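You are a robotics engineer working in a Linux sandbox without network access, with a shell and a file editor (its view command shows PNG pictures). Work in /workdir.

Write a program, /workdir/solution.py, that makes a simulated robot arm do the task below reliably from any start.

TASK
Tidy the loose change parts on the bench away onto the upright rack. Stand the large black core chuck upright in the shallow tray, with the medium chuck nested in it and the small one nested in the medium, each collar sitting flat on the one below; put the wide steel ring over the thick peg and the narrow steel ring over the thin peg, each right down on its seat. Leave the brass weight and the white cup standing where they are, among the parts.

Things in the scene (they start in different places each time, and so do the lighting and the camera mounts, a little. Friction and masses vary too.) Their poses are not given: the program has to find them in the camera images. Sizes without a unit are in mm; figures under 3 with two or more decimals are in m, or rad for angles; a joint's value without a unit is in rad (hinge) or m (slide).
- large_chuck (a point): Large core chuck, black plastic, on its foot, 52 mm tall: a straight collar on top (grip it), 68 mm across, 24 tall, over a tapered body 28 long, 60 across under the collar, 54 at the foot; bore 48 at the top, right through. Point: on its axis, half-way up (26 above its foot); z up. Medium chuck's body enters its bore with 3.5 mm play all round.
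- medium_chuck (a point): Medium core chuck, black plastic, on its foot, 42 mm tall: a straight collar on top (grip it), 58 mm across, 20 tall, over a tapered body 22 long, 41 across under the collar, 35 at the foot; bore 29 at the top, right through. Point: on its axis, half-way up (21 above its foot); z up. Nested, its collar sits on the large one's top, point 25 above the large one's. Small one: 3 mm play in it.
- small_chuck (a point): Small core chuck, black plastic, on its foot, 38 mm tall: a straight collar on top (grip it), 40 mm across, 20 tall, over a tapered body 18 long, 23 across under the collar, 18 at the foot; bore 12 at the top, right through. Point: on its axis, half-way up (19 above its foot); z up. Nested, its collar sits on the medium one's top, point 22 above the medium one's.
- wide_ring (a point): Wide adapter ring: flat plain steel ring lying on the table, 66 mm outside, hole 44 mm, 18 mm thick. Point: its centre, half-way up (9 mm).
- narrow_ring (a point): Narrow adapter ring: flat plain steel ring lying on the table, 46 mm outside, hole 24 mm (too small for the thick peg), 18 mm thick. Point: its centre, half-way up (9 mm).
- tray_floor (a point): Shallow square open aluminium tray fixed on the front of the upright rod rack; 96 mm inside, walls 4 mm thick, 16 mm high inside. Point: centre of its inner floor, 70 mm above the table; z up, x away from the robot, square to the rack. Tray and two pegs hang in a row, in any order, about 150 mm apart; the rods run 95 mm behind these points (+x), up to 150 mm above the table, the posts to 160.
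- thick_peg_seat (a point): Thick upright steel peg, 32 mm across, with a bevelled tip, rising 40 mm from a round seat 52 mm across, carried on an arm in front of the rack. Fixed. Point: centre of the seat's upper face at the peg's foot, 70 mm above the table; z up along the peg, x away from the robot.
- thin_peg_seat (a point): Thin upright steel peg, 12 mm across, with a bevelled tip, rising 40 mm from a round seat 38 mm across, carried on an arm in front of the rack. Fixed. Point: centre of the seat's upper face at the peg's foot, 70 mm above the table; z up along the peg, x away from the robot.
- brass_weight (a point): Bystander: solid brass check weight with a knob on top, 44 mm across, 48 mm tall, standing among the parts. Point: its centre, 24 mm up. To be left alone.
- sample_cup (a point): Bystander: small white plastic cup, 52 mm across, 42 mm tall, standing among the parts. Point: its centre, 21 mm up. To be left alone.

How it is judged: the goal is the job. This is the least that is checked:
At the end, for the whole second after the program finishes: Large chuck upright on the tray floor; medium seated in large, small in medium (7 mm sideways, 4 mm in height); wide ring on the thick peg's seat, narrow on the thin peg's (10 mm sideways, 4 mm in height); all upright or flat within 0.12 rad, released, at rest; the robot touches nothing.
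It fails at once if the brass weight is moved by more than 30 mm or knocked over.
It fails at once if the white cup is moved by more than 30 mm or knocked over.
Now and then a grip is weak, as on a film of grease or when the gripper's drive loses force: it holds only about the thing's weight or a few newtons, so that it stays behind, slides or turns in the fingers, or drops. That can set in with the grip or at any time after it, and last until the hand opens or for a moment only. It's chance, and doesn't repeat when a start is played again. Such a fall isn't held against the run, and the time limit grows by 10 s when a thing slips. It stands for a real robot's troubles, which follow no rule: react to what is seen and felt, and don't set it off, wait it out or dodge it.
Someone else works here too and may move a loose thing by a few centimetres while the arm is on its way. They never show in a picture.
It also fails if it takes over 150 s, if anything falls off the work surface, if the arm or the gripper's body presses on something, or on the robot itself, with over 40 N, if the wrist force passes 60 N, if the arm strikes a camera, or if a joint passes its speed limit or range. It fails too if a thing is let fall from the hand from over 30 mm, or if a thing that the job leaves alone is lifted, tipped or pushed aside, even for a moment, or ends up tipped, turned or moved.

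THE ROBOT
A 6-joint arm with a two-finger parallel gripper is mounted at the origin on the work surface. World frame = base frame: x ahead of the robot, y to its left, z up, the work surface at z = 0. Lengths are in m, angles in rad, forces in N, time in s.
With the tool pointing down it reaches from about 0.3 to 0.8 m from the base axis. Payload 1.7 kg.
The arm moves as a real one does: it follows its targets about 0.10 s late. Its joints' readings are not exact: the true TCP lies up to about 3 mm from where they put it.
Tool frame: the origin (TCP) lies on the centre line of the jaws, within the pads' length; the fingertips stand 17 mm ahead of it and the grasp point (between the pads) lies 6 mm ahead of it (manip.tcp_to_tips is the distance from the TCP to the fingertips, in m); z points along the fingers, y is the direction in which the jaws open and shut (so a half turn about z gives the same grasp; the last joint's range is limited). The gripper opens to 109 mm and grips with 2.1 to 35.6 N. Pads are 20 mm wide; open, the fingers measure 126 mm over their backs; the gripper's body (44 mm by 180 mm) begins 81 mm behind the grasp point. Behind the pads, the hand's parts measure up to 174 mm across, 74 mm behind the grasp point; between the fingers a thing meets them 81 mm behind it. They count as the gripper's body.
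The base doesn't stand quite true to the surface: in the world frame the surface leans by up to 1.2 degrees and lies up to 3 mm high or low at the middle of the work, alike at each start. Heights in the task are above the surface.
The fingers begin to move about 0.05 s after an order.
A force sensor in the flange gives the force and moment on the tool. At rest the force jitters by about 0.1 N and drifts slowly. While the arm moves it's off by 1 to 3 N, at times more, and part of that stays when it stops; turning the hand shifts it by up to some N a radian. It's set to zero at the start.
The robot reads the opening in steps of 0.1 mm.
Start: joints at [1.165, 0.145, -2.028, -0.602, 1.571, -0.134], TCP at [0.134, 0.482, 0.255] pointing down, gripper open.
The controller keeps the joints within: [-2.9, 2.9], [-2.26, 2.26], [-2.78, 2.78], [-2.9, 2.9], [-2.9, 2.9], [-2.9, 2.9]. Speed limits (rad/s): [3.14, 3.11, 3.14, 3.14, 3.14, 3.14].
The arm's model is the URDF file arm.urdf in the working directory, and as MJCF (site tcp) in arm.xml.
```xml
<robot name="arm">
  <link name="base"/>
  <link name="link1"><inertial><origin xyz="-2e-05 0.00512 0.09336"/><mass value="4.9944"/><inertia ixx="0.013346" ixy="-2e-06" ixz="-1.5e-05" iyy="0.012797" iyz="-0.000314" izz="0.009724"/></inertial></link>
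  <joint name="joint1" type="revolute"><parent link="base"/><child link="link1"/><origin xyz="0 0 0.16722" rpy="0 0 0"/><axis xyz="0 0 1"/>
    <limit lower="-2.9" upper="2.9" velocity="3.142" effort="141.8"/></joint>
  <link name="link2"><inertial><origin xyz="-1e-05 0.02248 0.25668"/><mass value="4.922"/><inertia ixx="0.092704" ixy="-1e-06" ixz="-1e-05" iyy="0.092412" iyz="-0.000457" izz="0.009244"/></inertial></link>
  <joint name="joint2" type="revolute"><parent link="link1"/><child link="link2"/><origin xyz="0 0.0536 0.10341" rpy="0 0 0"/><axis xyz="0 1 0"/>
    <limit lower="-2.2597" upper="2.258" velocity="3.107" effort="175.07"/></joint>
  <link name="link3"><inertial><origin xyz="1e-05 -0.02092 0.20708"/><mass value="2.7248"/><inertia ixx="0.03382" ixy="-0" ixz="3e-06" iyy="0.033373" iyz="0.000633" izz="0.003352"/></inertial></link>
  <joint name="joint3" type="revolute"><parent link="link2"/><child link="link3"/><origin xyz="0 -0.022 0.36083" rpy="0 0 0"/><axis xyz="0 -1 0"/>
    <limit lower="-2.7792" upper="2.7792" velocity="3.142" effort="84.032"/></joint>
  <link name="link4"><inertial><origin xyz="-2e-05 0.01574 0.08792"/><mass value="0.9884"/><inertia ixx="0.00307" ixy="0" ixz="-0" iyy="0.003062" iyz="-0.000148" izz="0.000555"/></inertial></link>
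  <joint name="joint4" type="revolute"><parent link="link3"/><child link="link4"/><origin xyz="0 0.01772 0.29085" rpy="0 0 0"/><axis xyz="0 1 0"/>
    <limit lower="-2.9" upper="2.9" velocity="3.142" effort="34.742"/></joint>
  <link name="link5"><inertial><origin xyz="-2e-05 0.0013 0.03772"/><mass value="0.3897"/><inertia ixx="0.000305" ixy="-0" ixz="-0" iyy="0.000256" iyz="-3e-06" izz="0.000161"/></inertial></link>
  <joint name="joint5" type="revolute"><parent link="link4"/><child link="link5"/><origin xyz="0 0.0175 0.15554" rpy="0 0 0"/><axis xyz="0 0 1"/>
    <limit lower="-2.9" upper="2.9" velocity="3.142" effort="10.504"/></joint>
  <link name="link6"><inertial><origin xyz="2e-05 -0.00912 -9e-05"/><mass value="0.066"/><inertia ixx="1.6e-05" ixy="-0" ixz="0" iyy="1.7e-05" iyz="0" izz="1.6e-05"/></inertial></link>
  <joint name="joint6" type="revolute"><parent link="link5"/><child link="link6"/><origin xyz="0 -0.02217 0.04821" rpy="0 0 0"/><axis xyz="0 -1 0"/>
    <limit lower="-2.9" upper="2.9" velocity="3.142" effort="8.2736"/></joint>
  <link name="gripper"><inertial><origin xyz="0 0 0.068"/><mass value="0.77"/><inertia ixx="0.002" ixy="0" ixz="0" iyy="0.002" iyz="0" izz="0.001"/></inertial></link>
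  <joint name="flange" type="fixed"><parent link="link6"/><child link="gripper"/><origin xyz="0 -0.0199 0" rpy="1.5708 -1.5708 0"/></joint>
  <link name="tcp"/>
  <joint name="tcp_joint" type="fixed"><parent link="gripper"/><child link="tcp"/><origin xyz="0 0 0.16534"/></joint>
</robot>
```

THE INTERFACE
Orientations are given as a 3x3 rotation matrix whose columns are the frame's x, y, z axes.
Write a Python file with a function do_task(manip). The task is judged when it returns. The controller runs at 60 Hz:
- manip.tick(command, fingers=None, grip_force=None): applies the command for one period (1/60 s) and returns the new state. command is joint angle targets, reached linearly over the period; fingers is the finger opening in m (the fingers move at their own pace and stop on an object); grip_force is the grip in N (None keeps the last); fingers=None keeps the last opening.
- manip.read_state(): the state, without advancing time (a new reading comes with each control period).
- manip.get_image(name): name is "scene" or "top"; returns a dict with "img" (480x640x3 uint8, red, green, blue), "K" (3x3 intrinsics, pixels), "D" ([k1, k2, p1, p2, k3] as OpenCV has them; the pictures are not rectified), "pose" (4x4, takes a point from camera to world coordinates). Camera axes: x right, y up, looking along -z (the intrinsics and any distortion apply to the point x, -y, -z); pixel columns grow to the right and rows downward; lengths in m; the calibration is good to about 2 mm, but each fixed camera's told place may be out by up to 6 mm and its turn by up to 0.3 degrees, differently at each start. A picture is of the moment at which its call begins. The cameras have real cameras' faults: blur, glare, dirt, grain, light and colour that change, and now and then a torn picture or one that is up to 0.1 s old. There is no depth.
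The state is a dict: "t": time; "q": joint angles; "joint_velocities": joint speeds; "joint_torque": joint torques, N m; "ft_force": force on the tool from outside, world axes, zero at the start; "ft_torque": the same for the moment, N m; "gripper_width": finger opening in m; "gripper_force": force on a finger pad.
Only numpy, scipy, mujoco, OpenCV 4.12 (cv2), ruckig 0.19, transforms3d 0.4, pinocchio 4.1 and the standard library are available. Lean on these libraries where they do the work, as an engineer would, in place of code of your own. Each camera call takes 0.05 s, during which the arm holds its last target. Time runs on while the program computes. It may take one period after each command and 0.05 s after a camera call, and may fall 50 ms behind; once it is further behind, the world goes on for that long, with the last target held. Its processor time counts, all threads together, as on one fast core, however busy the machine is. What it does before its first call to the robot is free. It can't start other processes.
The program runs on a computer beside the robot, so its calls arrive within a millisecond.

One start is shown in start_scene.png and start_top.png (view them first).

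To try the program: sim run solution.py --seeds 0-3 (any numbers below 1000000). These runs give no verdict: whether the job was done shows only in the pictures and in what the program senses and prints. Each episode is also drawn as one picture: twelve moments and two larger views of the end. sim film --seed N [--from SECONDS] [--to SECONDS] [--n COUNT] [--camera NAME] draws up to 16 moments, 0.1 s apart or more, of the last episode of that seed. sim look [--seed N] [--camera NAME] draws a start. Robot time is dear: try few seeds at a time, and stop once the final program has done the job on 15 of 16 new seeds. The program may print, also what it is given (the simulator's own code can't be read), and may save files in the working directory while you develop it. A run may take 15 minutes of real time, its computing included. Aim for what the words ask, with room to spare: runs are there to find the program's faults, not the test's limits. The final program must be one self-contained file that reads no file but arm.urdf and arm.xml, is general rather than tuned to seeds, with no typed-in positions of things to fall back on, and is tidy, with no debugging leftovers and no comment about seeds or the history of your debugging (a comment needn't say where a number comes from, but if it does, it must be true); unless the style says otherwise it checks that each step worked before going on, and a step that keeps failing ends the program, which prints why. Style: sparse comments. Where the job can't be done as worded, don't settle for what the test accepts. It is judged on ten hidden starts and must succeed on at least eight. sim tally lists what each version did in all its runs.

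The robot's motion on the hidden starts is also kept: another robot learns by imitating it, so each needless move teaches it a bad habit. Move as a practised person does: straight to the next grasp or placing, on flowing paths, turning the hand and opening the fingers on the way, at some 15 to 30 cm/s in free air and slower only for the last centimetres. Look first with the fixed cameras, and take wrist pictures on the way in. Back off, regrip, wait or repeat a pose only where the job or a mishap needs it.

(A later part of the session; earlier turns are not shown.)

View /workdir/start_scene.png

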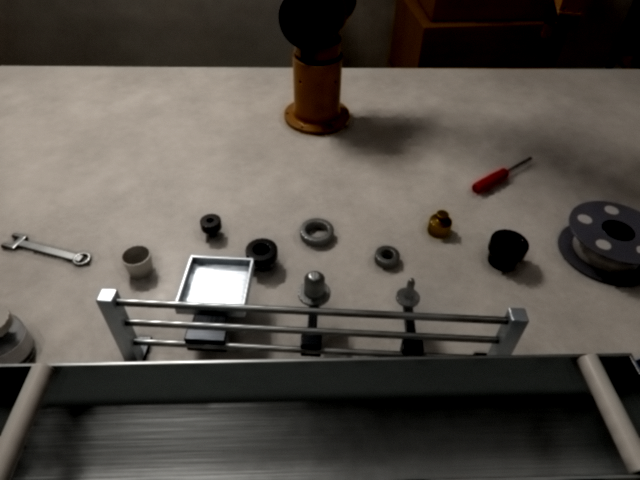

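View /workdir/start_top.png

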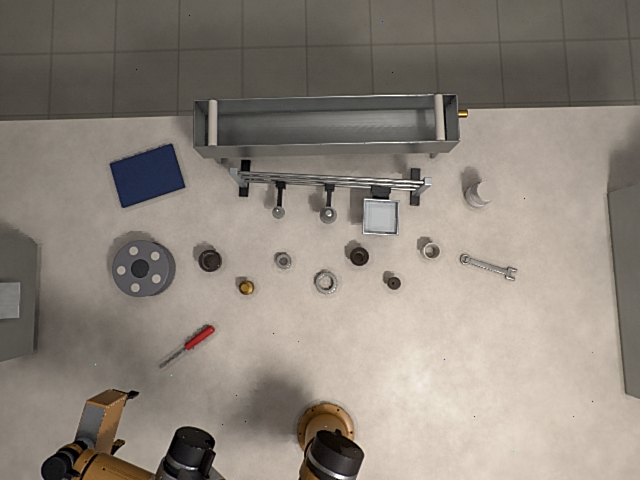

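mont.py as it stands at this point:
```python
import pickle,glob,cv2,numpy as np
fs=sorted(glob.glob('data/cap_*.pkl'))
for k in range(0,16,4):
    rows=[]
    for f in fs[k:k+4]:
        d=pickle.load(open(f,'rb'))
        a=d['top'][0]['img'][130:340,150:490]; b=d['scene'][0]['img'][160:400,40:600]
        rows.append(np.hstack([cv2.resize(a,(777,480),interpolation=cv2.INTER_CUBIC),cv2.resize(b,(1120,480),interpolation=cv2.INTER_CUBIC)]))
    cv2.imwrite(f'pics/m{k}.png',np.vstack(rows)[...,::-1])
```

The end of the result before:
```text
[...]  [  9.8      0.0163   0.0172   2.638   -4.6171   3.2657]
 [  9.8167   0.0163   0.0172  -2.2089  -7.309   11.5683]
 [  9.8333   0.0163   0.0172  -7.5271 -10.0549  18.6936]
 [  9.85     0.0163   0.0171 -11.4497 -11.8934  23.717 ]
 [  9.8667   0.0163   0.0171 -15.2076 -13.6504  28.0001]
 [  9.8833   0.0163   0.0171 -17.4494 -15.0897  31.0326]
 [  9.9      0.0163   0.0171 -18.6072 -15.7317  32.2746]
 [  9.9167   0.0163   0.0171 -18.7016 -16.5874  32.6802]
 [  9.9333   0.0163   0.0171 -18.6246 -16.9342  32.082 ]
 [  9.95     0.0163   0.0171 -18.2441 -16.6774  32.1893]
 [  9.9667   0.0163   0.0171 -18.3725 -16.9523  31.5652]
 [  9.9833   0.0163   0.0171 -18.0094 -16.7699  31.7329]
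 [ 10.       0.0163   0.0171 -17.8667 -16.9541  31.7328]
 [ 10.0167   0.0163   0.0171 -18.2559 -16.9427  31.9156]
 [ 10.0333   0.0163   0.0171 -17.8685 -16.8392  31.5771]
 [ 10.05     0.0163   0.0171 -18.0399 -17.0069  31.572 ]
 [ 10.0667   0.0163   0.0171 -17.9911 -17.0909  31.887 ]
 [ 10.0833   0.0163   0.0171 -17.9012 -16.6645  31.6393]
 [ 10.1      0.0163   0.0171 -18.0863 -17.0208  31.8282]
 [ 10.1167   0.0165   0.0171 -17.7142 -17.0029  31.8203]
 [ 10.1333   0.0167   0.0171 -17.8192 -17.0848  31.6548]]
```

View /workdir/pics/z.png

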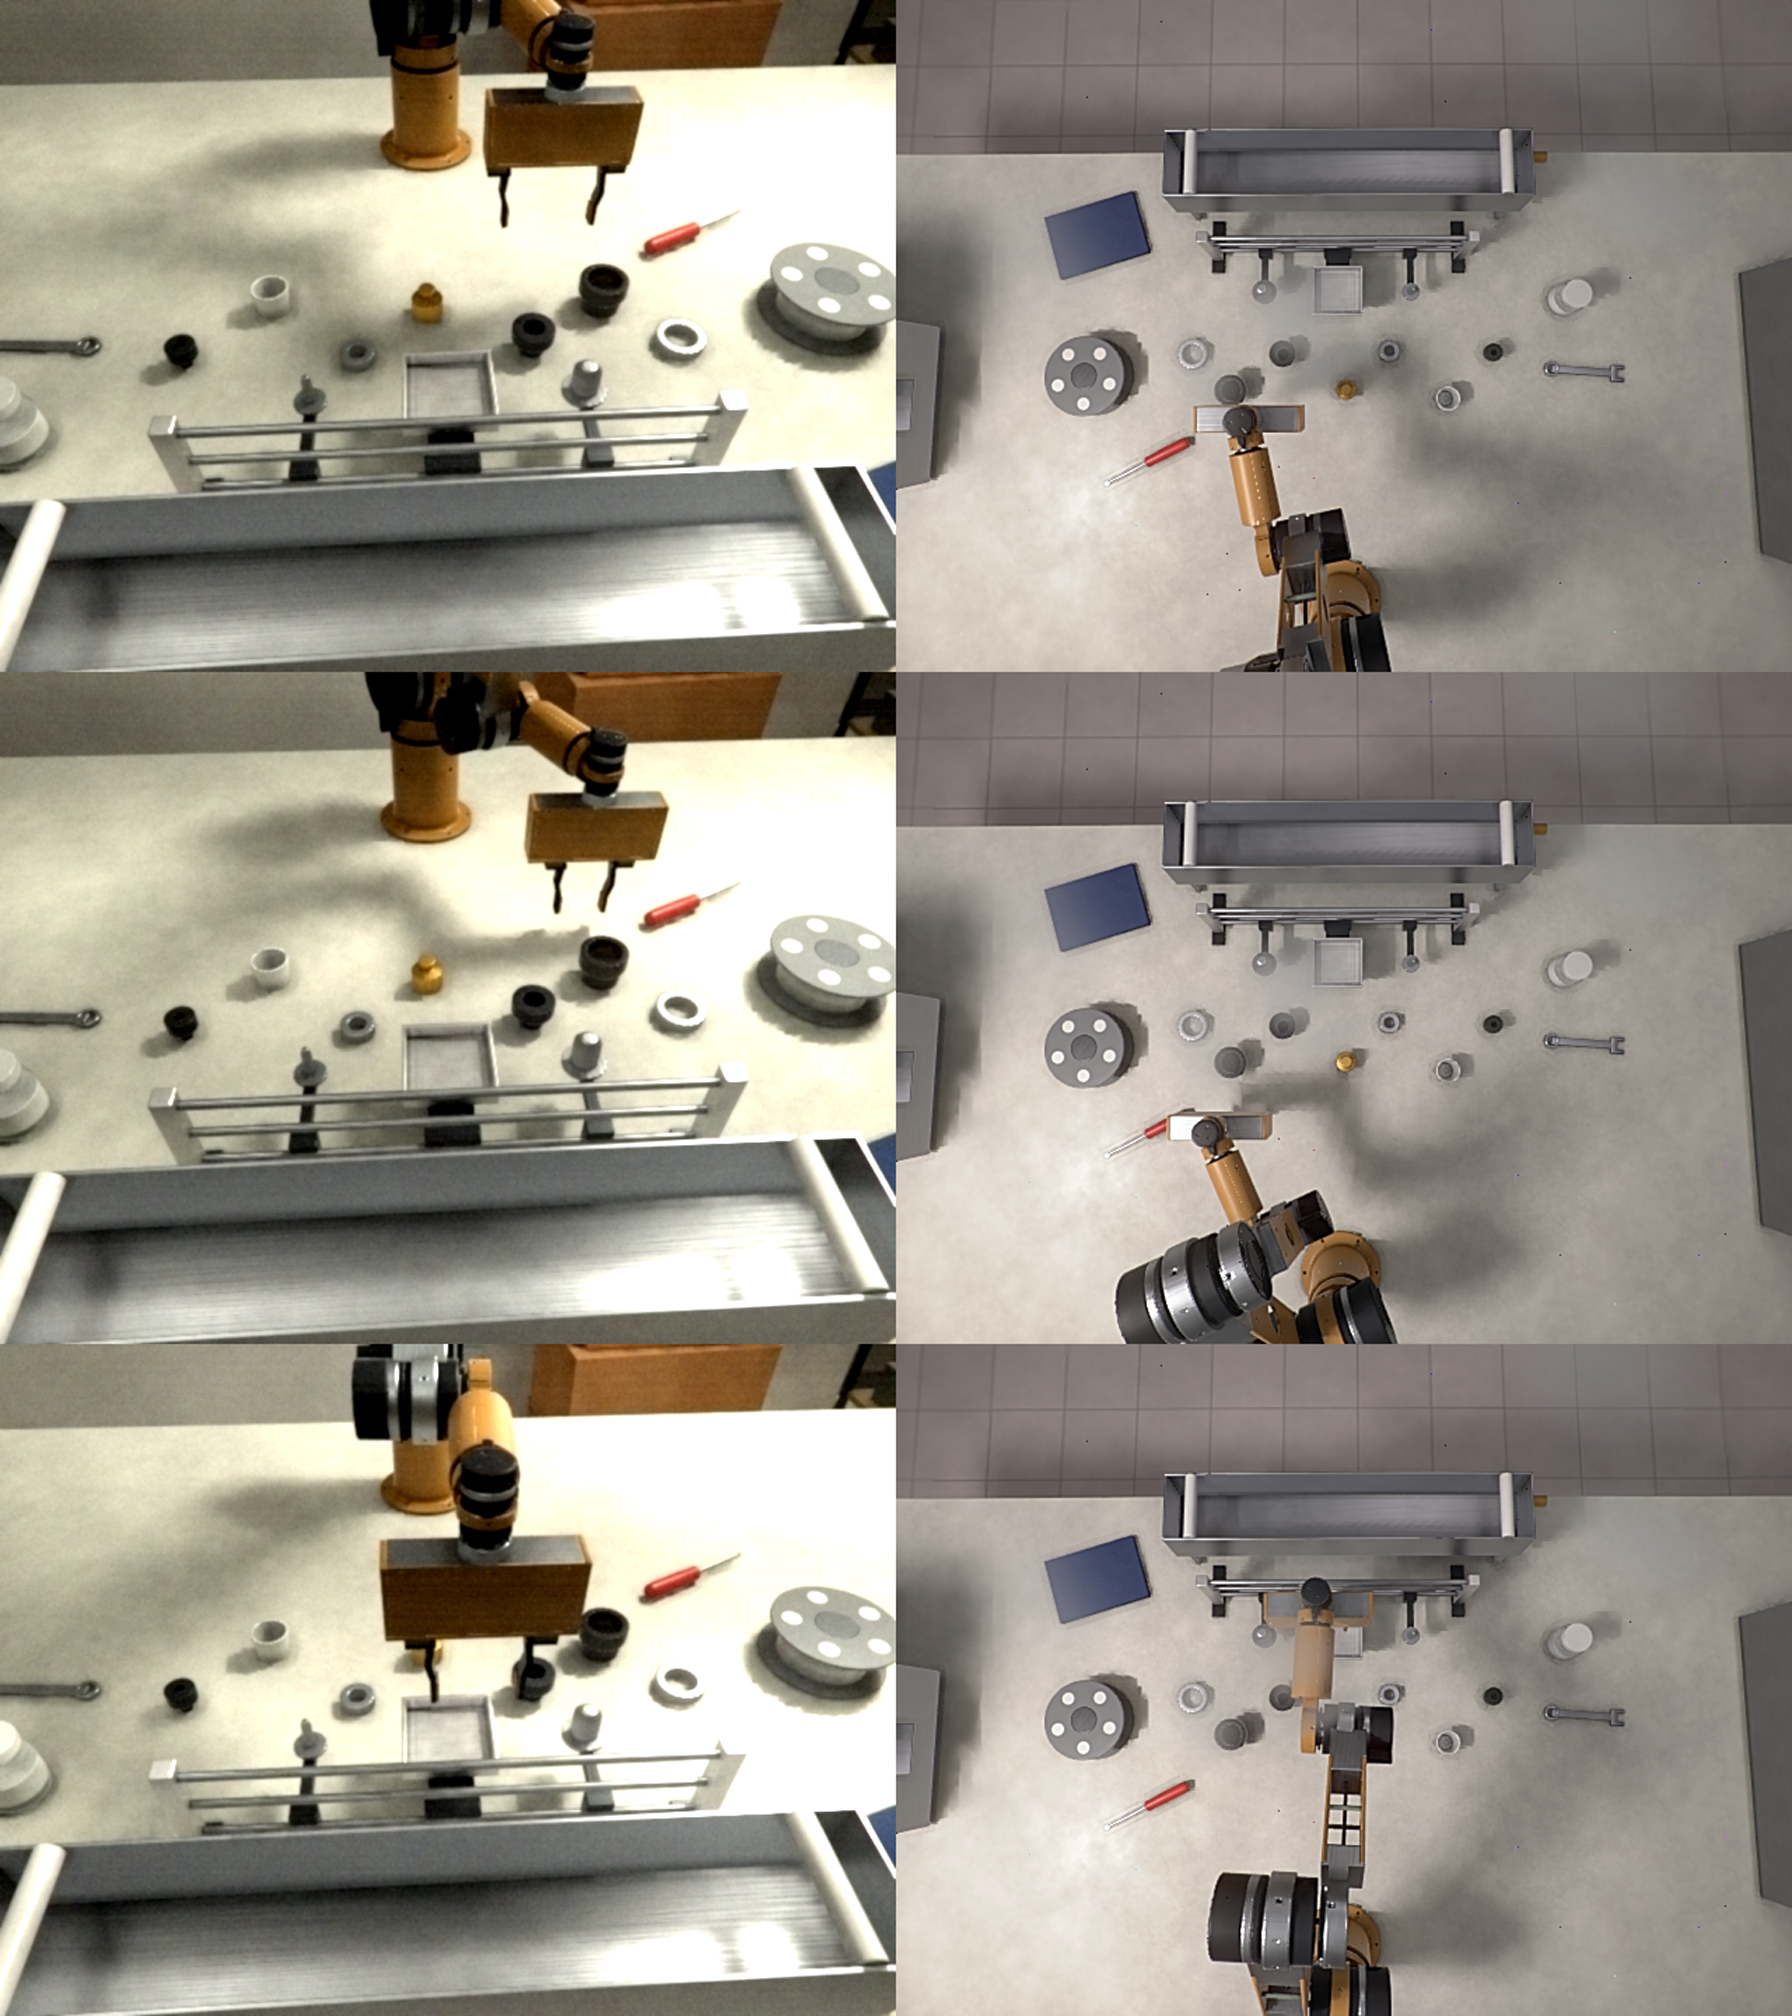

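```bash
cd /workdir; cat > vis.py <<'E'
import cv2
import numpy as np
from scipy.ndimage import maximum_filter
from scipy.optimize import least_squares, linear_sum_assignment
from scipy.spatial.transform import Rotation

cv2.setNumThreads(1)
MM = 1e-3
UP = np.array([0.0, 0.0, 1.0])


def bench(xy):
    xy = np.asarray(xy)
    return -0.0026 - 0.007 * (xy[..., 0] - 0.5) + 0.0078 * xy[..., 1]


def above(xy, height=0.0):
    xy = np.asarray(xy)[..., :2]
    return np.concatenate([xy, (bench(xy) + height)[..., None]], -1)


def turn(axis, angle):
    return Rotation.from_euler(axis, angle).as_matrix()


def unit(v):
    return v / (np.linalg.norm(v, axis=-1, keepdims=True) + 1e-12)


class Round:
    """Frustum about z; sizes in mm, diameters as (bottom, top)."""

    def __init__(self, z0, z1, outside, bore=(0, 0)):
        self.z = np.array([z0, z1]) * MM
        self.r, self.bore = np.array(outside) * MM / 2, np.array(bore) * MM / 2
        points, tangents = [], []
        for z, r in [*zip(self.z, self.r), *zip(self.z, self.bore)]:
            a = np.linspace(0, 2 * np.pi, int(2 * np.pi * r / 0.004), endpoint=False)
            points.append(np.c_[r * np.cos(a), r * np.sin(a), z + 0 * a])
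            tangents.append(np.c_[-np.sin(a), np.cos(a), 0 * a])
        self.points, self.tangents = np.vstack(points), np.vstack(tangents)

    def edges(self, eye):
        points, tangents = [self.points], [self.tangents]
        slope = (self.r[1] - self.r[0]) / (self.z[1] - self.z[0])
        cosine = (self.r[0] + slope * (eye[2] - self.z[0])) / max(np.hypot(*eye[:2]), 1e-6)
        if abs(cosine) < 1:
            count = max(1, int((self.z[1] - self.z[0]) / 0.004))
            s = (np.arange(count)[:, None] + 0.5) / count
            for a in np.arctan2(eye[1], eye[0]) + np.arccos(cosine) * np.array([-1, 1]):
                low, high = np.c_[self.r * np.cos(a), self.r * np.sin(a), self.z]
                points.append(low + s * (high - low))
                tangents.append(np.tile(unit(high - low), (count, 1)))
        return np.vstack(points), np.vstack(tangents)

    def contains(self, p, margin):
        z, r = p[..., 2], np.hypot(p[..., 0], p[..., 1])
        s = (z - self.z[0]) / (self.z[1] - self.z[0])
        inside = (z > self.z[0] + margin) & (z < self.z[1] - margin) & (r < self.r[0] + s * (self.r[1] - self.r[0]) - margin)
        return inside & (r > self.bore[0] + s * (self.bore[1] - self.bore[0]) + margin) if self.bore[1] else inside


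class Block:
    """Box between two corners in mm, with an optional pocket."""

    def __init__(self, low, high, pocket=None):
        self.low, self.high, self.pocket = np.array(low) * MM, np.array(high) * MM, pocket
        self.corners = np.array(np.meshgrid(*zip(self.low, self.high))).reshape(3, -1).T
        points, tangents = [], []
        for k, step in enumerate(np.diag(self.high - self.low)):
            count = int(step[k] / 0.005)
            for start in self.corners[self.corners[:, k] == self.low[k]]:
                points.append(start + (np.arange(count)[:, None] + 0.5) / max(count, 1) * step)
                tangents.append(np.tile(unit(step), (count, 1)))
        if pocket:
            points.append(pocket.points)
            tangents.append(pocket.tangents)
        self.points, self.tangents = np.vstack(points), np.vstack(tangents)

    def edges(self, eye):
        return self.points, self.tangents

    def contains(self, p, margin):
        inside = np.ones(p.shape[:-1], bool)
        for k in range(3):
            inside &= (p[..., k] > self.low[k] + margin) & (p[..., k] < self.high[k] - margin)
        return inside & ~self.pocket.contains(p, -margin) if self.pocket else inside


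class Shape:
    def __init__(self, *solids, crease=0.5):
        self.solids, self.crease = solids, crease
        self.points = np.vstack([s.points for s in solids])
        span = np.linalg.norm(np.ptp(self.points, axis=0))
        self.steps = np.geomspace(0.001, 0.8 * span, 22)[:, None, None]

    def outline(self, eye):
        """Edge points seen from eye, their tangents, and weights that favour the silhouette."""
        points, tangents = map(np.vstack, zip(*(s.edges(eye) for s in self.solids)))

        def blocked(start, rays):
            probes = (start + self.steps * rays).astype(np.float32)
            return np.any([s.contains(probes, 0.0003).any(0) for s in self.solids], 0)

        rays = unit(eye - points)
        seen = ~blocked(points, rays)
        points, tangents, rays = points[seen], tangents[seen], rays[seen]
        weights = np.where(blocked(points, -rays), self.crease, 1.0)
        return points, tangents, weights * np.linalg.norm(np.cross(tangents, rays), axis=1)


def chuck(height, collar, across, neck, foot, bore):
    body = height - collar
    return Shape(Round(body, height, (across, across), (bore, bore)),
                 Round(0, body, (foot, neck), (min(bore, foot - 6),) * 2), crease=0.3)


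SHAPES = {
    "large chuck": chuck(52, 24, 68, 60, 54, 48),
    "medium chuck": chuck(42, 20, 58, 41, 35, 29),
    "small chuck": chuck(38, 20, 40, 23, 18, 12),
    "wide ring": Shape(Round(0, 18, (66, 66), (44, 44))),
    "narrow ring": Shape(Round(0, 18, (46, 46), (24, 24))),
    "brass weight": Shape(Round(0, 32, (44, 44)), Round(40, 48, (24, 24))),
    "white cup": Shape(Round(0, 42, (44, 52), (40, 48)), crease=1.0),
    "tray": Shape(Block((-52, -52, -4), (52, 52, 16), Block((-48, -48, 0), (48, 48, 16)))),
    "thick peg": Shape(Round(-5, 0, (52, 52)), Round(0, 34, (32, 32)), Round(34, 40, (32, 20))),
    "thin peg": Shape(Round(-5, 0, (38, 38)), Round(0, 36, (12, 12)), Round(36, 40, (12, 6))),
    "base": Shape(Round(0, 12, (160, 160))),
    "hand": Shape(Block((-22, -90, -165), (22, 90, -75))),
}


class Camera:
    def __init__(self, shot):
        self.K, self.D, self.told = np.array(shot["K"]), np.array(shot["D"]), np.array(shot["pose"])
        self.correct(np.zeros(6))

    def correct(self, error):
        self.eye = self.told[:3, 3] + error[:3]
        self.axes = cv2.Rodrigues(error[3:])[0] @ self.told[:3, :3] * [1, -1, -1]

    def project(self, points):
        local = (np.reshape(points, (-1, 3)) - self.eye) @ self.axes
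        x, y = local[:, 0] / local[:, 2], local[:, 1] / local[:, 2]
        k1, k2, p1, p2, k3 = self.D
        r2 = x * x + y * y
        radial = 1 + r2 * (k1 + r2 * (k2 + r2 * k3))
        u = x * radial + 2 * p1 * x * y + p2 * (r2 + 2 * x * x)
        v = y * radial + 2 * p2 * x * y + p1 * (r2 + 2 * y * y)
        return np.c_[u, v] * np.diag(self.K)[:2] + self.K[:2, 2]

    def back(self, pixel, z):
        ray = self.axes @ np.append(cv2.undistortPoints(np.reshape(pixel, (1, 1, 2)).astype(float), self.K, self.D), 1)
        return self.eye + ray * (z - self.eye[2]) / ray[2]


class View:
    """A picture reduced to edge strength and direction."""

    def __init__(self, camera, image):
        self.camera, self.image = camera, image
        level = cv2.GaussianBlur(np.sqrt(image.astype(np.float32) + 10), (0, 0), 0.7)
        gx, gy = cv2.Scharr(level, -1, 1, 0), cv2.Scharr(level, -1, 0, 1)
        xx, yy, xy = (cv2.transform(a * b, np.ones((1, 3))) for a, b in ((gx, gx), (gy, gy), (gx, gy)))
        power = xx + yy
        floor = max(6 * np.median(power[::4, ::4]), 60)
        scale = 1 / (power + floor)
        self.presence = cv2.merge([(xx - yy) * scale, 2 * xy * scale])
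        self.strength = self.presence * np.sqrt(np.sqrt(power / floor))[..., None]
        self.hidden = np.zeros(image.shape[:2], np.uint8)

    def hide(self, points):
        hull = cv2.convexHull(self.camera.project(points).round().astype(np.int32))
        cv2.fillConvexPoly(self.hidden, hull, 1)
        cv2.polylines(self.hidden, [hull], True, 1, 3)

    def template(self, shape, at, axes):
        points, tangents, weights = shape.outline((self.camera.eye - at) @ axes)
        points = at + points @ axes.T
        pixels = self.camera.project(points)
        along = self.camera.project(points + MM * tangents @ axes.T) - pixels
        double = 2 * np.arctan2(along[:, 1], along[:, 0])
        weights = weights / weights.sum()
        return pixels - self.camera.project(at), -np.c_[np.cos(double), np.sin(double)] * weights[:, None], weights

    def match(self, template, pixels, field):
        offsets, directions, weights = template
        grid = pixels.astype(np.float32)[:, None] + offsets.astype(np.float32)
        return cv2.remap(field, grid, None, cv2.INTER_LINEAR).reshape(len(pixels), -1) @ directions.ravel().astype(np.float32)

    def fit(self, shape, at, reach, axes=np.eye(3)):
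        template = self.template(shape, at, axes)
        pixel = self.camera.project(at)[0]
        span = reach * self.camera.K[0, 0] / np.linalg.norm(self.camera.eye - at)
        for field, radius, step in ((self.presence, span, 1.0), (self.strength, 1.5, 0.25)):
            pixels = pixel + disc(radius, step)
            pixel = pixels[np.argmax(self.match(template, pixels, field))]
        return pixel, float(self.match(template, pixel[None], self.presence)[0])

    def peaks(self, shape, height, low, high, count, axes=np.eye(3)):
        grid = np.stack(np.meshgrid(*(np.arange(a, b, 0.003) for a, b in zip(low, high)), indexing="ij"), -1)
        grid = above(grid, height)
        scores = np.zeros(grid.shape[:2])
        for i in range(0, grid.shape[0], 40):
            for j in range(0, grid.shape[1], 40):
                tile = grid[i:i + 40, j:j + 40]
                template = self.template(shape, tile.mean((0, 1)), axes)
                scores[i:i + 40, j:j + 40] = self.match(template, self.camera.project(tile), self.presence).reshape(tile.shape[:2])
        best = scores == maximum_filter(scores, 11)
        return grid[best][np.argsort(-scores[best])[:count]]


def disc(radius, step):
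    line = np.arange(-int(radius / step), int(radius / step) + 1) * step
    grid = np.stack(np.meshgrid(line, line), -1).reshape(-1, 2)
    return grid[np.hypot(*grid.T) <= radius + step / 2]
E
cat > t1.py <<'E'
import pickle,glob,time,sys
from vis import *
fs=sorted(glob.glob('data/cap_*.pkl'))
def draw(img,v,shape,at,pix,axes=np.eye(3),S=4,col=(0,255,0)):
    o,_,w=v.template(shape,at,axes)
    for p,ww in zip(o+pix,w): cv2.circle(img,tuple(int(x) for x in ((p+.5)*S-.5).round()),1,col if ww>0.6*w.max() else (255,0,0),-1)
if __name__=='__main__':
  rows=[]
  for k,f in enumerate(fs):
    d=pickle.load(open(f,'rb')); t=time.process_time()
    V={n:View(Camera(d[n][0]),np.mean([x['img'] for x in d[n][:3]],0)) for n in d}
    big={n:cv2.resize(V[n].image.astype(np.uint8),None,fx=4,fy=4,interpolation=cv2.INTER_CUBIC) for n in V}
    t1=time.process_time()-t; s=''; row=[[],[]]
    for name,sh in SHAPES.items():
        if name=='hand': continue
        h=.07 if name in('tray','thick peg','thin peg') else 0
        res=[]
        for c in (V['top'].peaks(sh,h,(.58,-.3) if h else (.33,-.42),(.75,.3) if h else (.6,.42),6) if name!='base' else [np.zeros(3)]):
            p,a=V['top'].fit(sh,c,.004 if name!='base' else .012); c=V['top'].camera.back(p,c[2]); p2,b=V['scene'].fit(sh,c,.014); res.append((a+b,a,b,c,p,p2))
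        res.sort(key=lambda r:-r[0]); r=res[0]
        s+=' %s %.2f+%.2f/%.2f'%(name[:4],r[1],r[2],res[-1][0] if len(res)<2 else res[1][0])
        for i,(n,p) in enumerate((('top',r[4]),('scene',r[5]))):
            draw(big[n],V[n],sh,r[3],p); u,v=(p*4).astype(int); v-=30*i; R=80 if not i else 130
            if name=='base': R*=1.6; R=int(R)
            row[i].append(cv2.resize(big[n][max(v-R,0):v+R,u-R:u+R],(170,170),interpolation=cv2.INTER_AREA))
    print(k,s,'%.2f %.2f'%(t1,time.process_time()-t)); rows+=[np.hstack(r) for r in row]
  for i in range(0,32,8): cv2.imwrite('pics/f%d.png'%(i//8),np.vstack(rows[i:i+8])[...,::-1])
E
OMP_NUM_THREADS=1 python t1.py
```

View /workdir/pics/f2.png

```text
0  larg 0.76+0.77/1.11 medi 0.85+0.78/1.19 smal 0.82+0.74/1.28 wide 0.75+0.73/1.16 narr 0.71+0.67/1.25 bras 0.71+0.69/1.29 whit 0.72+0.64/1.29 tray 0.70+0.67/0.69 thic 0.73+0.55/0.81 thin 0.64+0.48/1.03 base 0.51+0.55/1.07 0.10 1.17
1  larg 0.59+0.76/1.11 medi 0.64+0.79/1.28 smal 0.84+0.83/1.23 wide 0.66+0.77/1.16 narr 0.71+0.77/1.28 bras 0.77+0.69/1.28 whit 0.76+0.74/1.35 tray 0.68+0.68/0.56 thic 0.66+0.71/0.69 thin 0.56+0.61/1.03 base 0.57+0.56/1.13 0.09 1.04
2  larg 0.80+0.80/1.07 medi 0.87+0.71/1.21 smal 0.91+0.82/1.20 wide 0.79+0.80/1.36 narr 0.72+0.70/1.30 bras 0.80+0.70/1.43 whit 0.73+0.73/1.41 tray 0.70+0.61/0.64 thic 0.66+0.63/0.66 thin 0.69+0.59/0.99 base 0.48+0.53/1.01 0.04 1.02
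3  larg 0.57+0.80/1.06 medi 0.70+0.79/1.36 smal 0.87+0.82/1.22 wide 0.70+0.65/1.14 narr 0.70+0.69/1.38 bras 0.80+0.53/1.31 whit 0.72+0.62/1.23 tray 0.63+0.70/0.51 thic 0.62+0.60/0.63 thin 0.60+0.53/0.87 base 0.50+0.58/1.08 0.06 0.95
4  larg 0.86+0.79/1.09 medi 0.80+0.76/1.27 smal 0.88+0.82/1.23 wide 0.75+0.66/1.26 narr 0.67+0.80/1.45 bras 0.82+0.69/1.46 whit 0.81+0.79/1.51 tray 0.65+0.61/0.62 thic 0.67+0.61/0.59 thin 0.47+0.57/0.91 base 0.53+0.52/1.06 0.04 0.81
5  larg 0.85+0.68/1.00 medi 0.82+0.73/1.30 smal 0.90+0.75/1.15 wide 0.75+0.70/1.18 narr 0.70+0.79/1.35 bras 0.63+0.71/1.30 whit 0.74+0.65/1.36 tray 0.70+0.63/0.60 thic 0.55+0.64/0.75 thin 0.73+0.65/0.93 base 0.57+0.61/1.18 0.04 0.96
6  larg 0.79+0.69/1.16 medi 0.72+0.71/1.35 smal 0.84+0.80/1.33 wide 0.72+0.69/1.16 narr 0.72+0.54/1.19 bras 0.68+0.68/1.25 whit 0.87+0.59/1.22 tray 0.72+0.60/0.62 thic 0.62+0.70/0.63 thin 0.58+0.40/0.89 base 0.60+0.60/1.20 0.04 0.87
7  larg 0.84+0.79/1.16 medi 0.88+0.77/1.25 smal 0.91+0.83/1.07 wide 0.60+0.72/1.22 narr 0.77+0.73/1.33 bras 0.79+0.61/1.36 whit 0.70+0.73/1.36 tray 0.74+0.67/0.58 thic 0.70+0.61/0.62 thin 0.63+0.54/0.97 base 0.54+0.50/1.04 0.06 1.06
8  larg 0.75+0.78/1.11 medi 0.81+0.80/1.31 smal 0.90+0.79/1.26 wide 0.70+0.70/1.16 narr 0.80+0.80/1.40 bras 0.80+0.74/1.24 whit 0.74+0.75/1.36 tray 0.63+0.56/0.50 thic 0.68+0.74/0.72 thin 0.63+0.60/0.94 base 0.50+0.57/1.07 0.04 0.86
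9  larg 0.71+0.83/1.05 medi 0.84+0.82/1.18 smal 0.86+0.68/1.21 wide 0.73+0.74/1.28 narr 0.69+0.79/1.40 bras 0.75+0.70/1.20 whit 0.79+0.70/1.32 tray 0.69+0.61/0.60 thic 0.67+0.45/0.68 thin 0.65+0.62/0.91 base 0.49+0.57/1.06 0.04 0.82
10  larg 0.84+0.60/1.07 medi 0.79+0.64/1.21 smal 0.88+0.80/1.16 wide 0.70+0.72/1.24 narr 0.61+0.74/1.30 bras 0.70+0.69/1.33 whit 0.78+0.69/1.40 tray 0.67+0.52/0.61 thic 0.67+0.73/0.69 thin 0.65+0.46/1.00 base 0.40+0.51/0.91 0.05 1.17
11  larg 0.81+0.79/1.10 medi 0.90+0.76/1.31 smal 0.81+0.80/1.10 wide 0.71+0.79/1.21 narr 0.75+0.69/1.37 bras 0.74+0.63/1.26 whit 0.76+0.69/1.35 tray 0.69+0.62/0.61 thic 0.66+0.74/0.69 thin 0.67+0.61/0.93 base 0.47+0.56/1.03 0.05 1.17
12  larg 0.59+0.78/0.99 medi 0.87+0.67/1.17 smal 0.90+0.83/1.20 wide 0.70+0.65/1.11 narr 0.71+0.78/1.23 bras 0.69+0.64/1.28 whit 0.80+0.57/1.16 tray 0.65+0.53/0.58 thic 0.57+0.65/0.64 thin 0.55+0.56/0.90 base 0.52+0.54/1.06 0.05 1.16
13  larg 0.72+0.78/1.12 medi 0.85+0.81/1.47 smal 0.89+0.52/1.31 wide 0.88+0.81/1.20 narr 0.66+0.77/1.35 bras 0.78+0.73/1.16 whit 0.78+0.58/1.30 tray 0.61+0.52/0.51 thic 0.64+0.73/0.66 thin 0.66+0.39/1.03 base 0.53+0.58/1.11 0.06 1.18
14  larg 0.77+0.79/1.17 medi 0.86+0.82/1.30 smal 0.88+0.81/1.32 wide 0.68+0.83/1.22 narr 0.84+0.63/1.46 bras 0.70+0.68/1.35 whit 0.79+0.69/1.25 tray 0.60+0.63/0.50 thic 0.63+0.71/0.92 thin 0.56+0.45/1.00 base 0.52+0.57/1.10 0.05 1.18
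15  larg 0.85+0.67/1.14 medi 0.84+0.76/1.51 smal 0.87+0.75/1.15 wide 0.76+0.76/1.16 narr 0.81+0.57/1.34 bras 0.74+0.49/1.21 whit 0.76+0.73/1.26 tray 0.61+0.55/0.65 thic 0.41+0.67/0.78 thin 0.69+0.59/0.90 base 0.55+0.59/1.14 0.05 1.17
```

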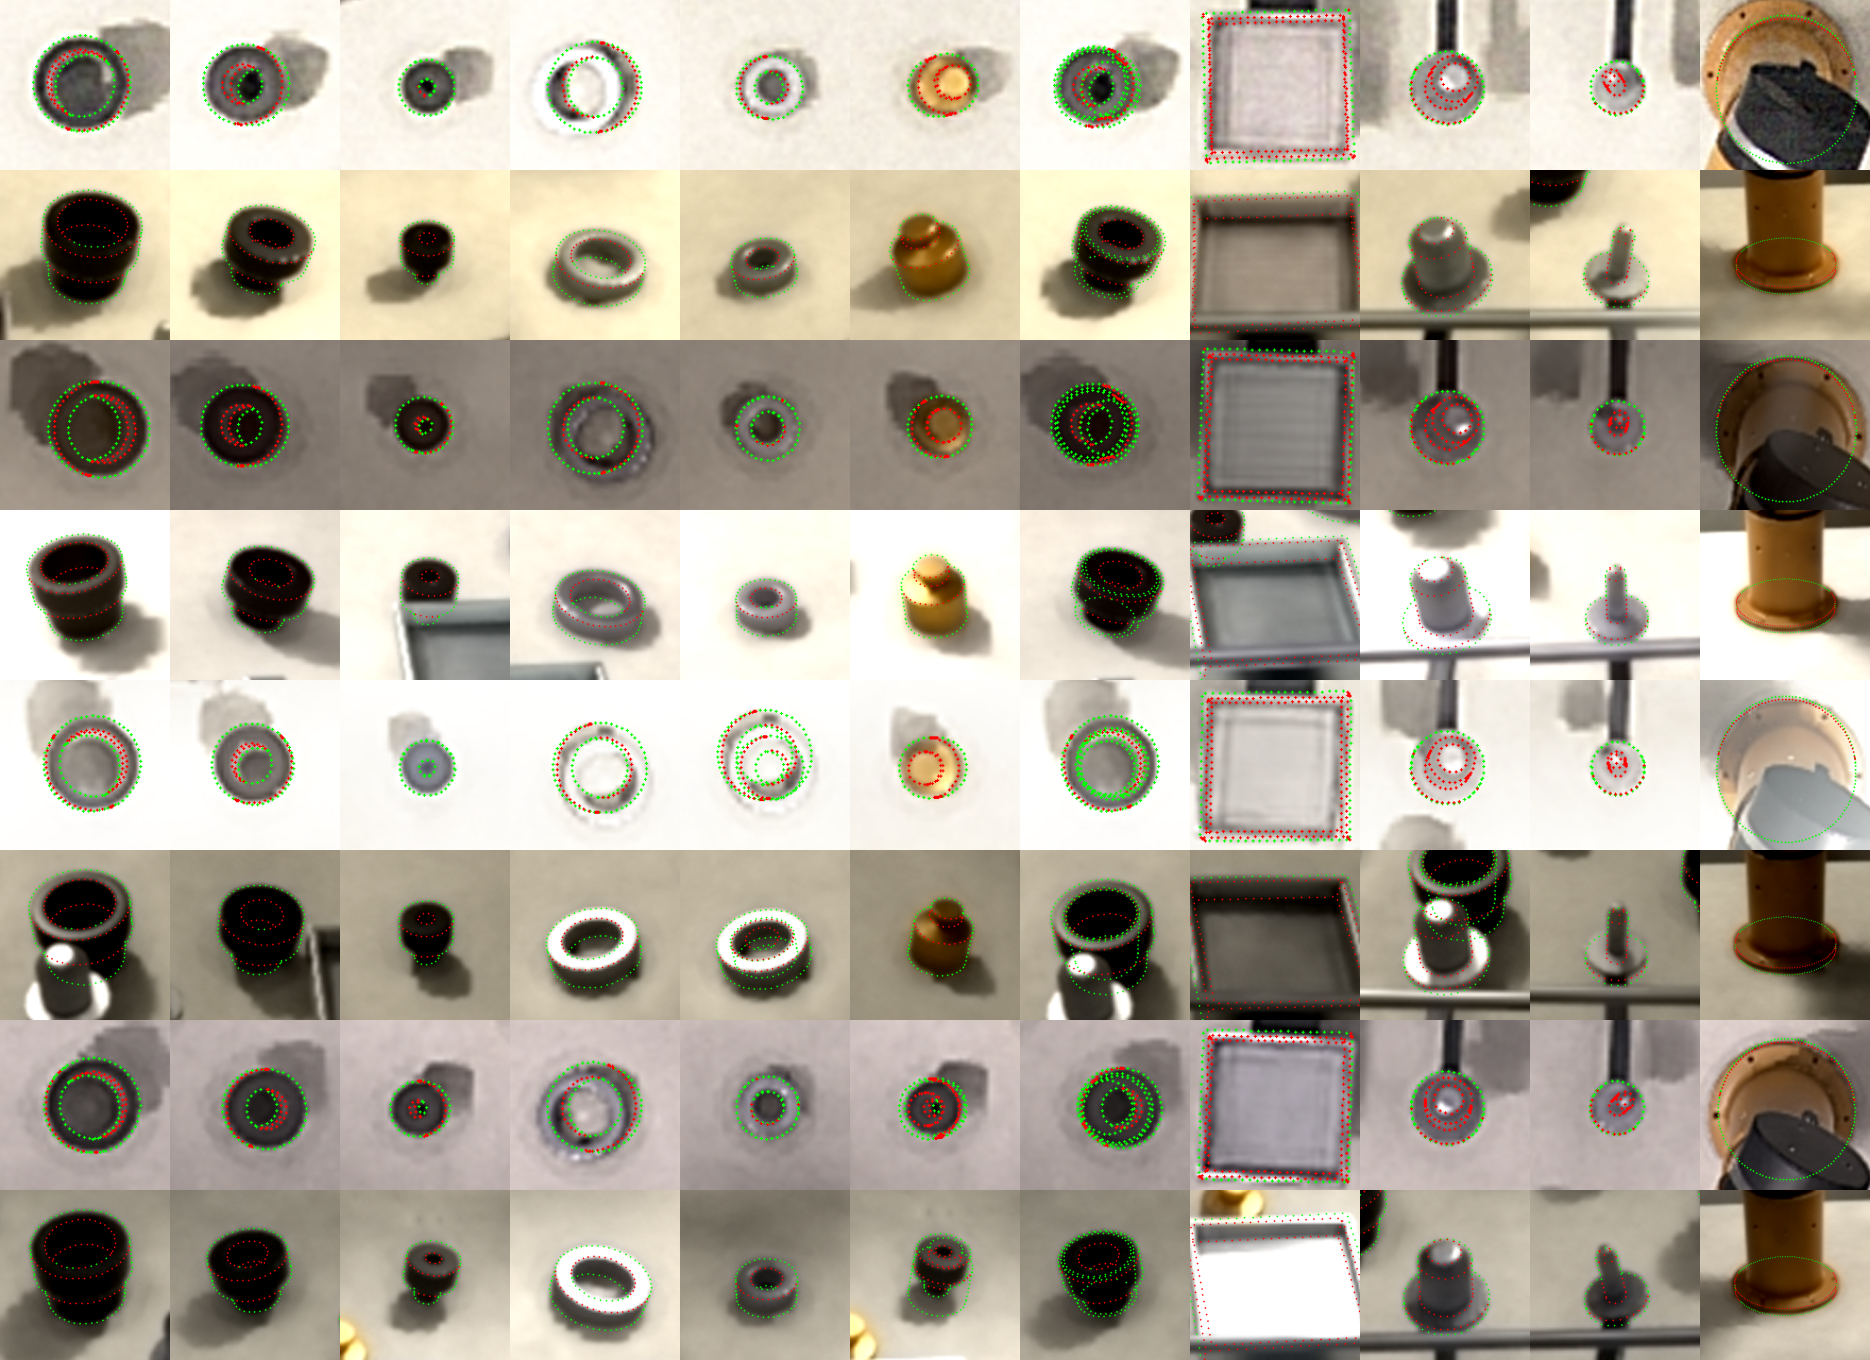

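```bash
cd /workdir; python - <<'E'
s=open('vis.py').read()
a=s.index("        level = cv2.Gauss"); b=s.index("        self.hidden = np.zeros")
s=s[:a]+'''        level = cv2.GaussianBlur(np.sqrt(image.astype(np.float32) + 10), (0, 0), P['blur'])
        gx, gy = cv2.Scharr(level, -1, 1, 0), cv2.Scharr(level, -1, 0, 1)
        xx, yy, xy = (cv2.transform(a * b, np.ones((1, 3))) for a, b in ((gx, gx), (gy, gy), (gx, gy)))
        power = xx + yy
        floor = max(P['nz'] * np.median(power[::4, ::4]), P['floor'])
        scale = 1 / (P['a']*power + cv2.GaussianBlur(power, (0, 0), P['sig']) + floor)
        self.presence = cv2.merge([(xx - yy) * scale, 2 * xy * scale])
        self.strength = self.presence * ((power / floor)**P['pw'])[..., None]
'''+s[b:]
s=s.replace("MM = 1e-3","P=dict(blur=.5,nz=6,floor=200,a=.3,sig=2,pw=0.1)\nMM = 1e-3")
s=s.replace('Round(0, 42, (44, 52), (40, 48)), crease=1.0','Round(0, 42, (48, 52), (42, 46))')
s+='''
LOOSE = list(SHAPES)[:7]
def pair(V, shape, at, axes=np.eye(3)):
    p, a = V['top'].fit(shape, at, .005, axes); at = V['top'].camera.back(p, at[2]); q, b = V['scene'].fit(shape, at, .016, axes)
    return a+b, at, dict(top=p, scene=q), (a,b)
def survey(V):
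    out={}
    T=V['top']
    c=T.peaks(SHAPES['tray'],.07,(.58,-.25),(.75,.25),1)[0]
    yaw=max(np.arange(-.15,.15,.02),key=lambda a:T.fit(SHAPES['tray'],c,.006,turn('z',a))[1]); R=turn('z',yaw)
    out['tray']=pair(V,SHAPES['tray'],c,R); c=out['tray'][1]
    F={(n,k):pair(V,SHAPES[n],T.peaks(SHAPES[n],.07,(c+k*.15*R[:,1])[:2]-.025,(c+k*.15*R[:,1])[:2]+.025,1)[0]) for n in('thick peg','thin peg') for k in(-2,-1,1,2)}
    opts=sorted([(F['thick peg',i][0]+F['thin peg',j][0],i,j) for i,j in[(-1,1),(1,-1),(1,2),(2,1),(-1,-2),(-2,-1)]])
    _,i,j=opts[-1]; out['thick peg']=F['thick peg',i]; out['thin peg']=F['thin peg',j]
    m1=opts[-1][0]-opts[-2][0]
    sites=[];fits={}
    for n in LOOSE:
        for p in T.peaks(SHAPES[n],0,(.33,-.42),(c[0]-.06,.42),8):
            r=pair(V,SHAPES[n],p); k=next((k for k,s in enumerate(sites) if np.linalg.norm(s-r[1])<.04),len(sites))
            if k==len(sites): sites.append(r[1])
            if r[0]>fits.get((n,k),[0])[0]: fits[n,k]=r
    C=np.array([[fits.get((n,k),[0])[0] for k in range(len(sites))] for n in LOOSE])
    a,b=linear_sum_assignment(-C); best=C[a,b].sum(); m=[]
    for i,k in zip(a,b):
        out[LOOSE[i]]=fits[LOOSE[i],k]; C2=C.copy(); C2[i,k]=-9; m.append(best-C2[linear_sum_assignment(-C2)].sum())
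    return out,np.r_[m,m1],R
def ba(V,out):
    names=list(out); H=np.array([0 if n in LOOSE else .07 for n in names])
    def res(x):
        p=above(x[12:].reshape(-1,2),H); r=[]
        for i,n in enumerate(('top','scene')):
            V[n].camera.correct(x[6*i:6*i+6]); r.append(((V[n].camera.project(p)-[out[k][2][n] for k in names])/(.4,.6)[i]).ravel())
        return np.r_[r[0],r[1],x[:12]/np.tile([.003]*3+[.0025]*3,2)]
    s=least_squares(res,np.r_[np.zeros(12),np.ravel([out[n][1][:2] for n in names])],loss='soft_l1',x_scale=.003); res(s.x)
    e=np.array([(V['top'].camera.back(out[n][2]['top'],out[n][1][2])-V['scene'].camera.back(out[n][2]['scene'],out[n][1][2]))[:2] for n in names])
    return s.x,e*1000
'''
open('vis.py','w').write(s)
E
cat > t2.py <<'E'
from t1 import *
import vis
from multiprocessing import Pool
np.set_printoptions(precision=2,suppress=True,linewidth=200)
def one(a):
    f,p=a; vis.P.update(p)
    d=pickle.load(open(f,'rb'))
    V={n:View(Camera(d[n][0]),np.mean([x['img'] for x in d[n][:3]],0)) for n in d}
    out,m,R=survey(V); x,e=ba(V,out)
    return m,e,x,out,R
if __name__=='__main__':
  base=dict(vis.P)
  with Pool(4) as pool:
    for ch in [{},{'blur':.3},{'blur':.8},{'floor':60},{'floor':600},{'a':0},{'a':1},{'sig':1.3},{'sig':3.5},{'pw':0},{'pw':.3}]:
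        r=pool.map(one,[(f,{**base,**ch}) for f in fs]); m=np.array([x[0] for x in r]); e=np.linalg.norm([x[1] for x in r],axis=2)
        print(ch,'margin min',m.min(0),'err med',np.median(e,0),'max',e.max(0).round(1))
E
OMP_NUM_THREADS=1 python t2.py
```

```text
{} margin min [0.35 0.45 0.42 0.35 0.38 0.31 0.12 0.72] err med [2.74 1.03 1.54 1.17 1.01 1.01 6.39 2.58 1.54 2.17] max [ 7.3  2.2  5.9  3.2  2.5  3.  14.8  8.5  3.4  5.4]
{'blur': 0.3} margin min [0.31 0.43 0.44 0.31 0.38 0.35 0.2  0.76] err med [2.66 1.14 1.24 1.37 1.05 1.1  6.56 2.67 1.49 2.1 ] max [ 6.8  2.1  5.9  3.3  3.   3.8 14.8  8.7  3.4  6.4]
{'blur': 0.8} margin min [0.45 0.43 0.36 0.45 0.31 0.17 0.01 0.64] err med [2.73 1.15 1.74 0.99 0.95 1.   9.25 2.92 1.56 2.29] max [ 6.9  2.1  6.7  3.3  2.3  2.5 15.2  8.7  3.2  4.4]
{'floor': 60} margin min [0.38 0.46 0.43 0.38 0.37 0.32 0.16 0.73] err med [2.44 1.01 1.56 1.28 0.96 1.19 6.83 2.6  1.51 2.15] max [ 7.4  2.3  5.9  2.7  2.6  3.  14.6  8.4  3.4  5.3]
{'floor': 600} margin min [0.29 0.41 0.38 0.29 0.35 0.26 0.08 0.63] err med [2.7  1.08 1.52 1.2  1.07 1.04 6.21 2.49 1.49 2.21] max [ 7.3  2.1  5.8  3.4  2.7  2.8 14.8  8.6  3.4  5.5]
{'a': 0} margin min [0.43 0.65 0.6  0.43 0.57 0.32 0.18 1.13] err med [3.12 1.16 1.55 1.71 1.41 1.74 6.61 2.17 1.52 2.39] max [ 7.6  2.   5.7  3.4  2.9  3.9 15.4  8.4  3.6  5.6]
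{'a': 1} margin min [0.23 0.26 0.26 0.23 0.2  0.18 0.09 0.4 ] err med [2.58 1.02 1.49 1.28 0.87 1.02 9.68 2.69 1.77 2.04] max [ 6.5  2.4  6.   2.2  1.8  2.1 14.6  9.5  3.2  4.9]
{'sig': 1.3} margin min [0.32 0.37 0.45 0.32 0.32 0.27 0.16 0.68] err med [2.44 1.04 1.41 1.3  1.1  1.13 4.21 2.48 1.56 2.18] max [ 6.6  2.   5.9  2.8  2.4  2.3 11.   3.9  3.4  4.9]
{'sig': 3.5} margin min [0.58 0.57 0.36 0.58 0.29 0.26 0.08 0.71] err med [2.76 1.09 1.46 1.35 0.94 1.18 3.12 2.4  1.26 2.21] max [ 9.   2.2  6.2  3.2  2.6  2.6 14.8 10.7  2.4  5.3]
{'pw': 0} margin min [0.35 0.45 0.42 0.35 0.38 0.31 0.12 0.72] err med [2.35 0.99 1.53 1.16 0.9  0.97 6.63 2.76 1.53 1.83] max [ 7.2  2.   6.   2.3  2.1  2.4 14.5  8.7  3.5  5.5]
{'pw': 0.3} margin min [0.34 0.46 0.42 0.34 0.37 0.3  0.12 0.72] err med [2.94 0.95 1.56 1.55 1.13 1.65 6.27 2.2  1.28 2.25] max [ 7.3  2.3  5.6  3.1  2.9  3.4 15.3  8.5  3.5  5.8]
```

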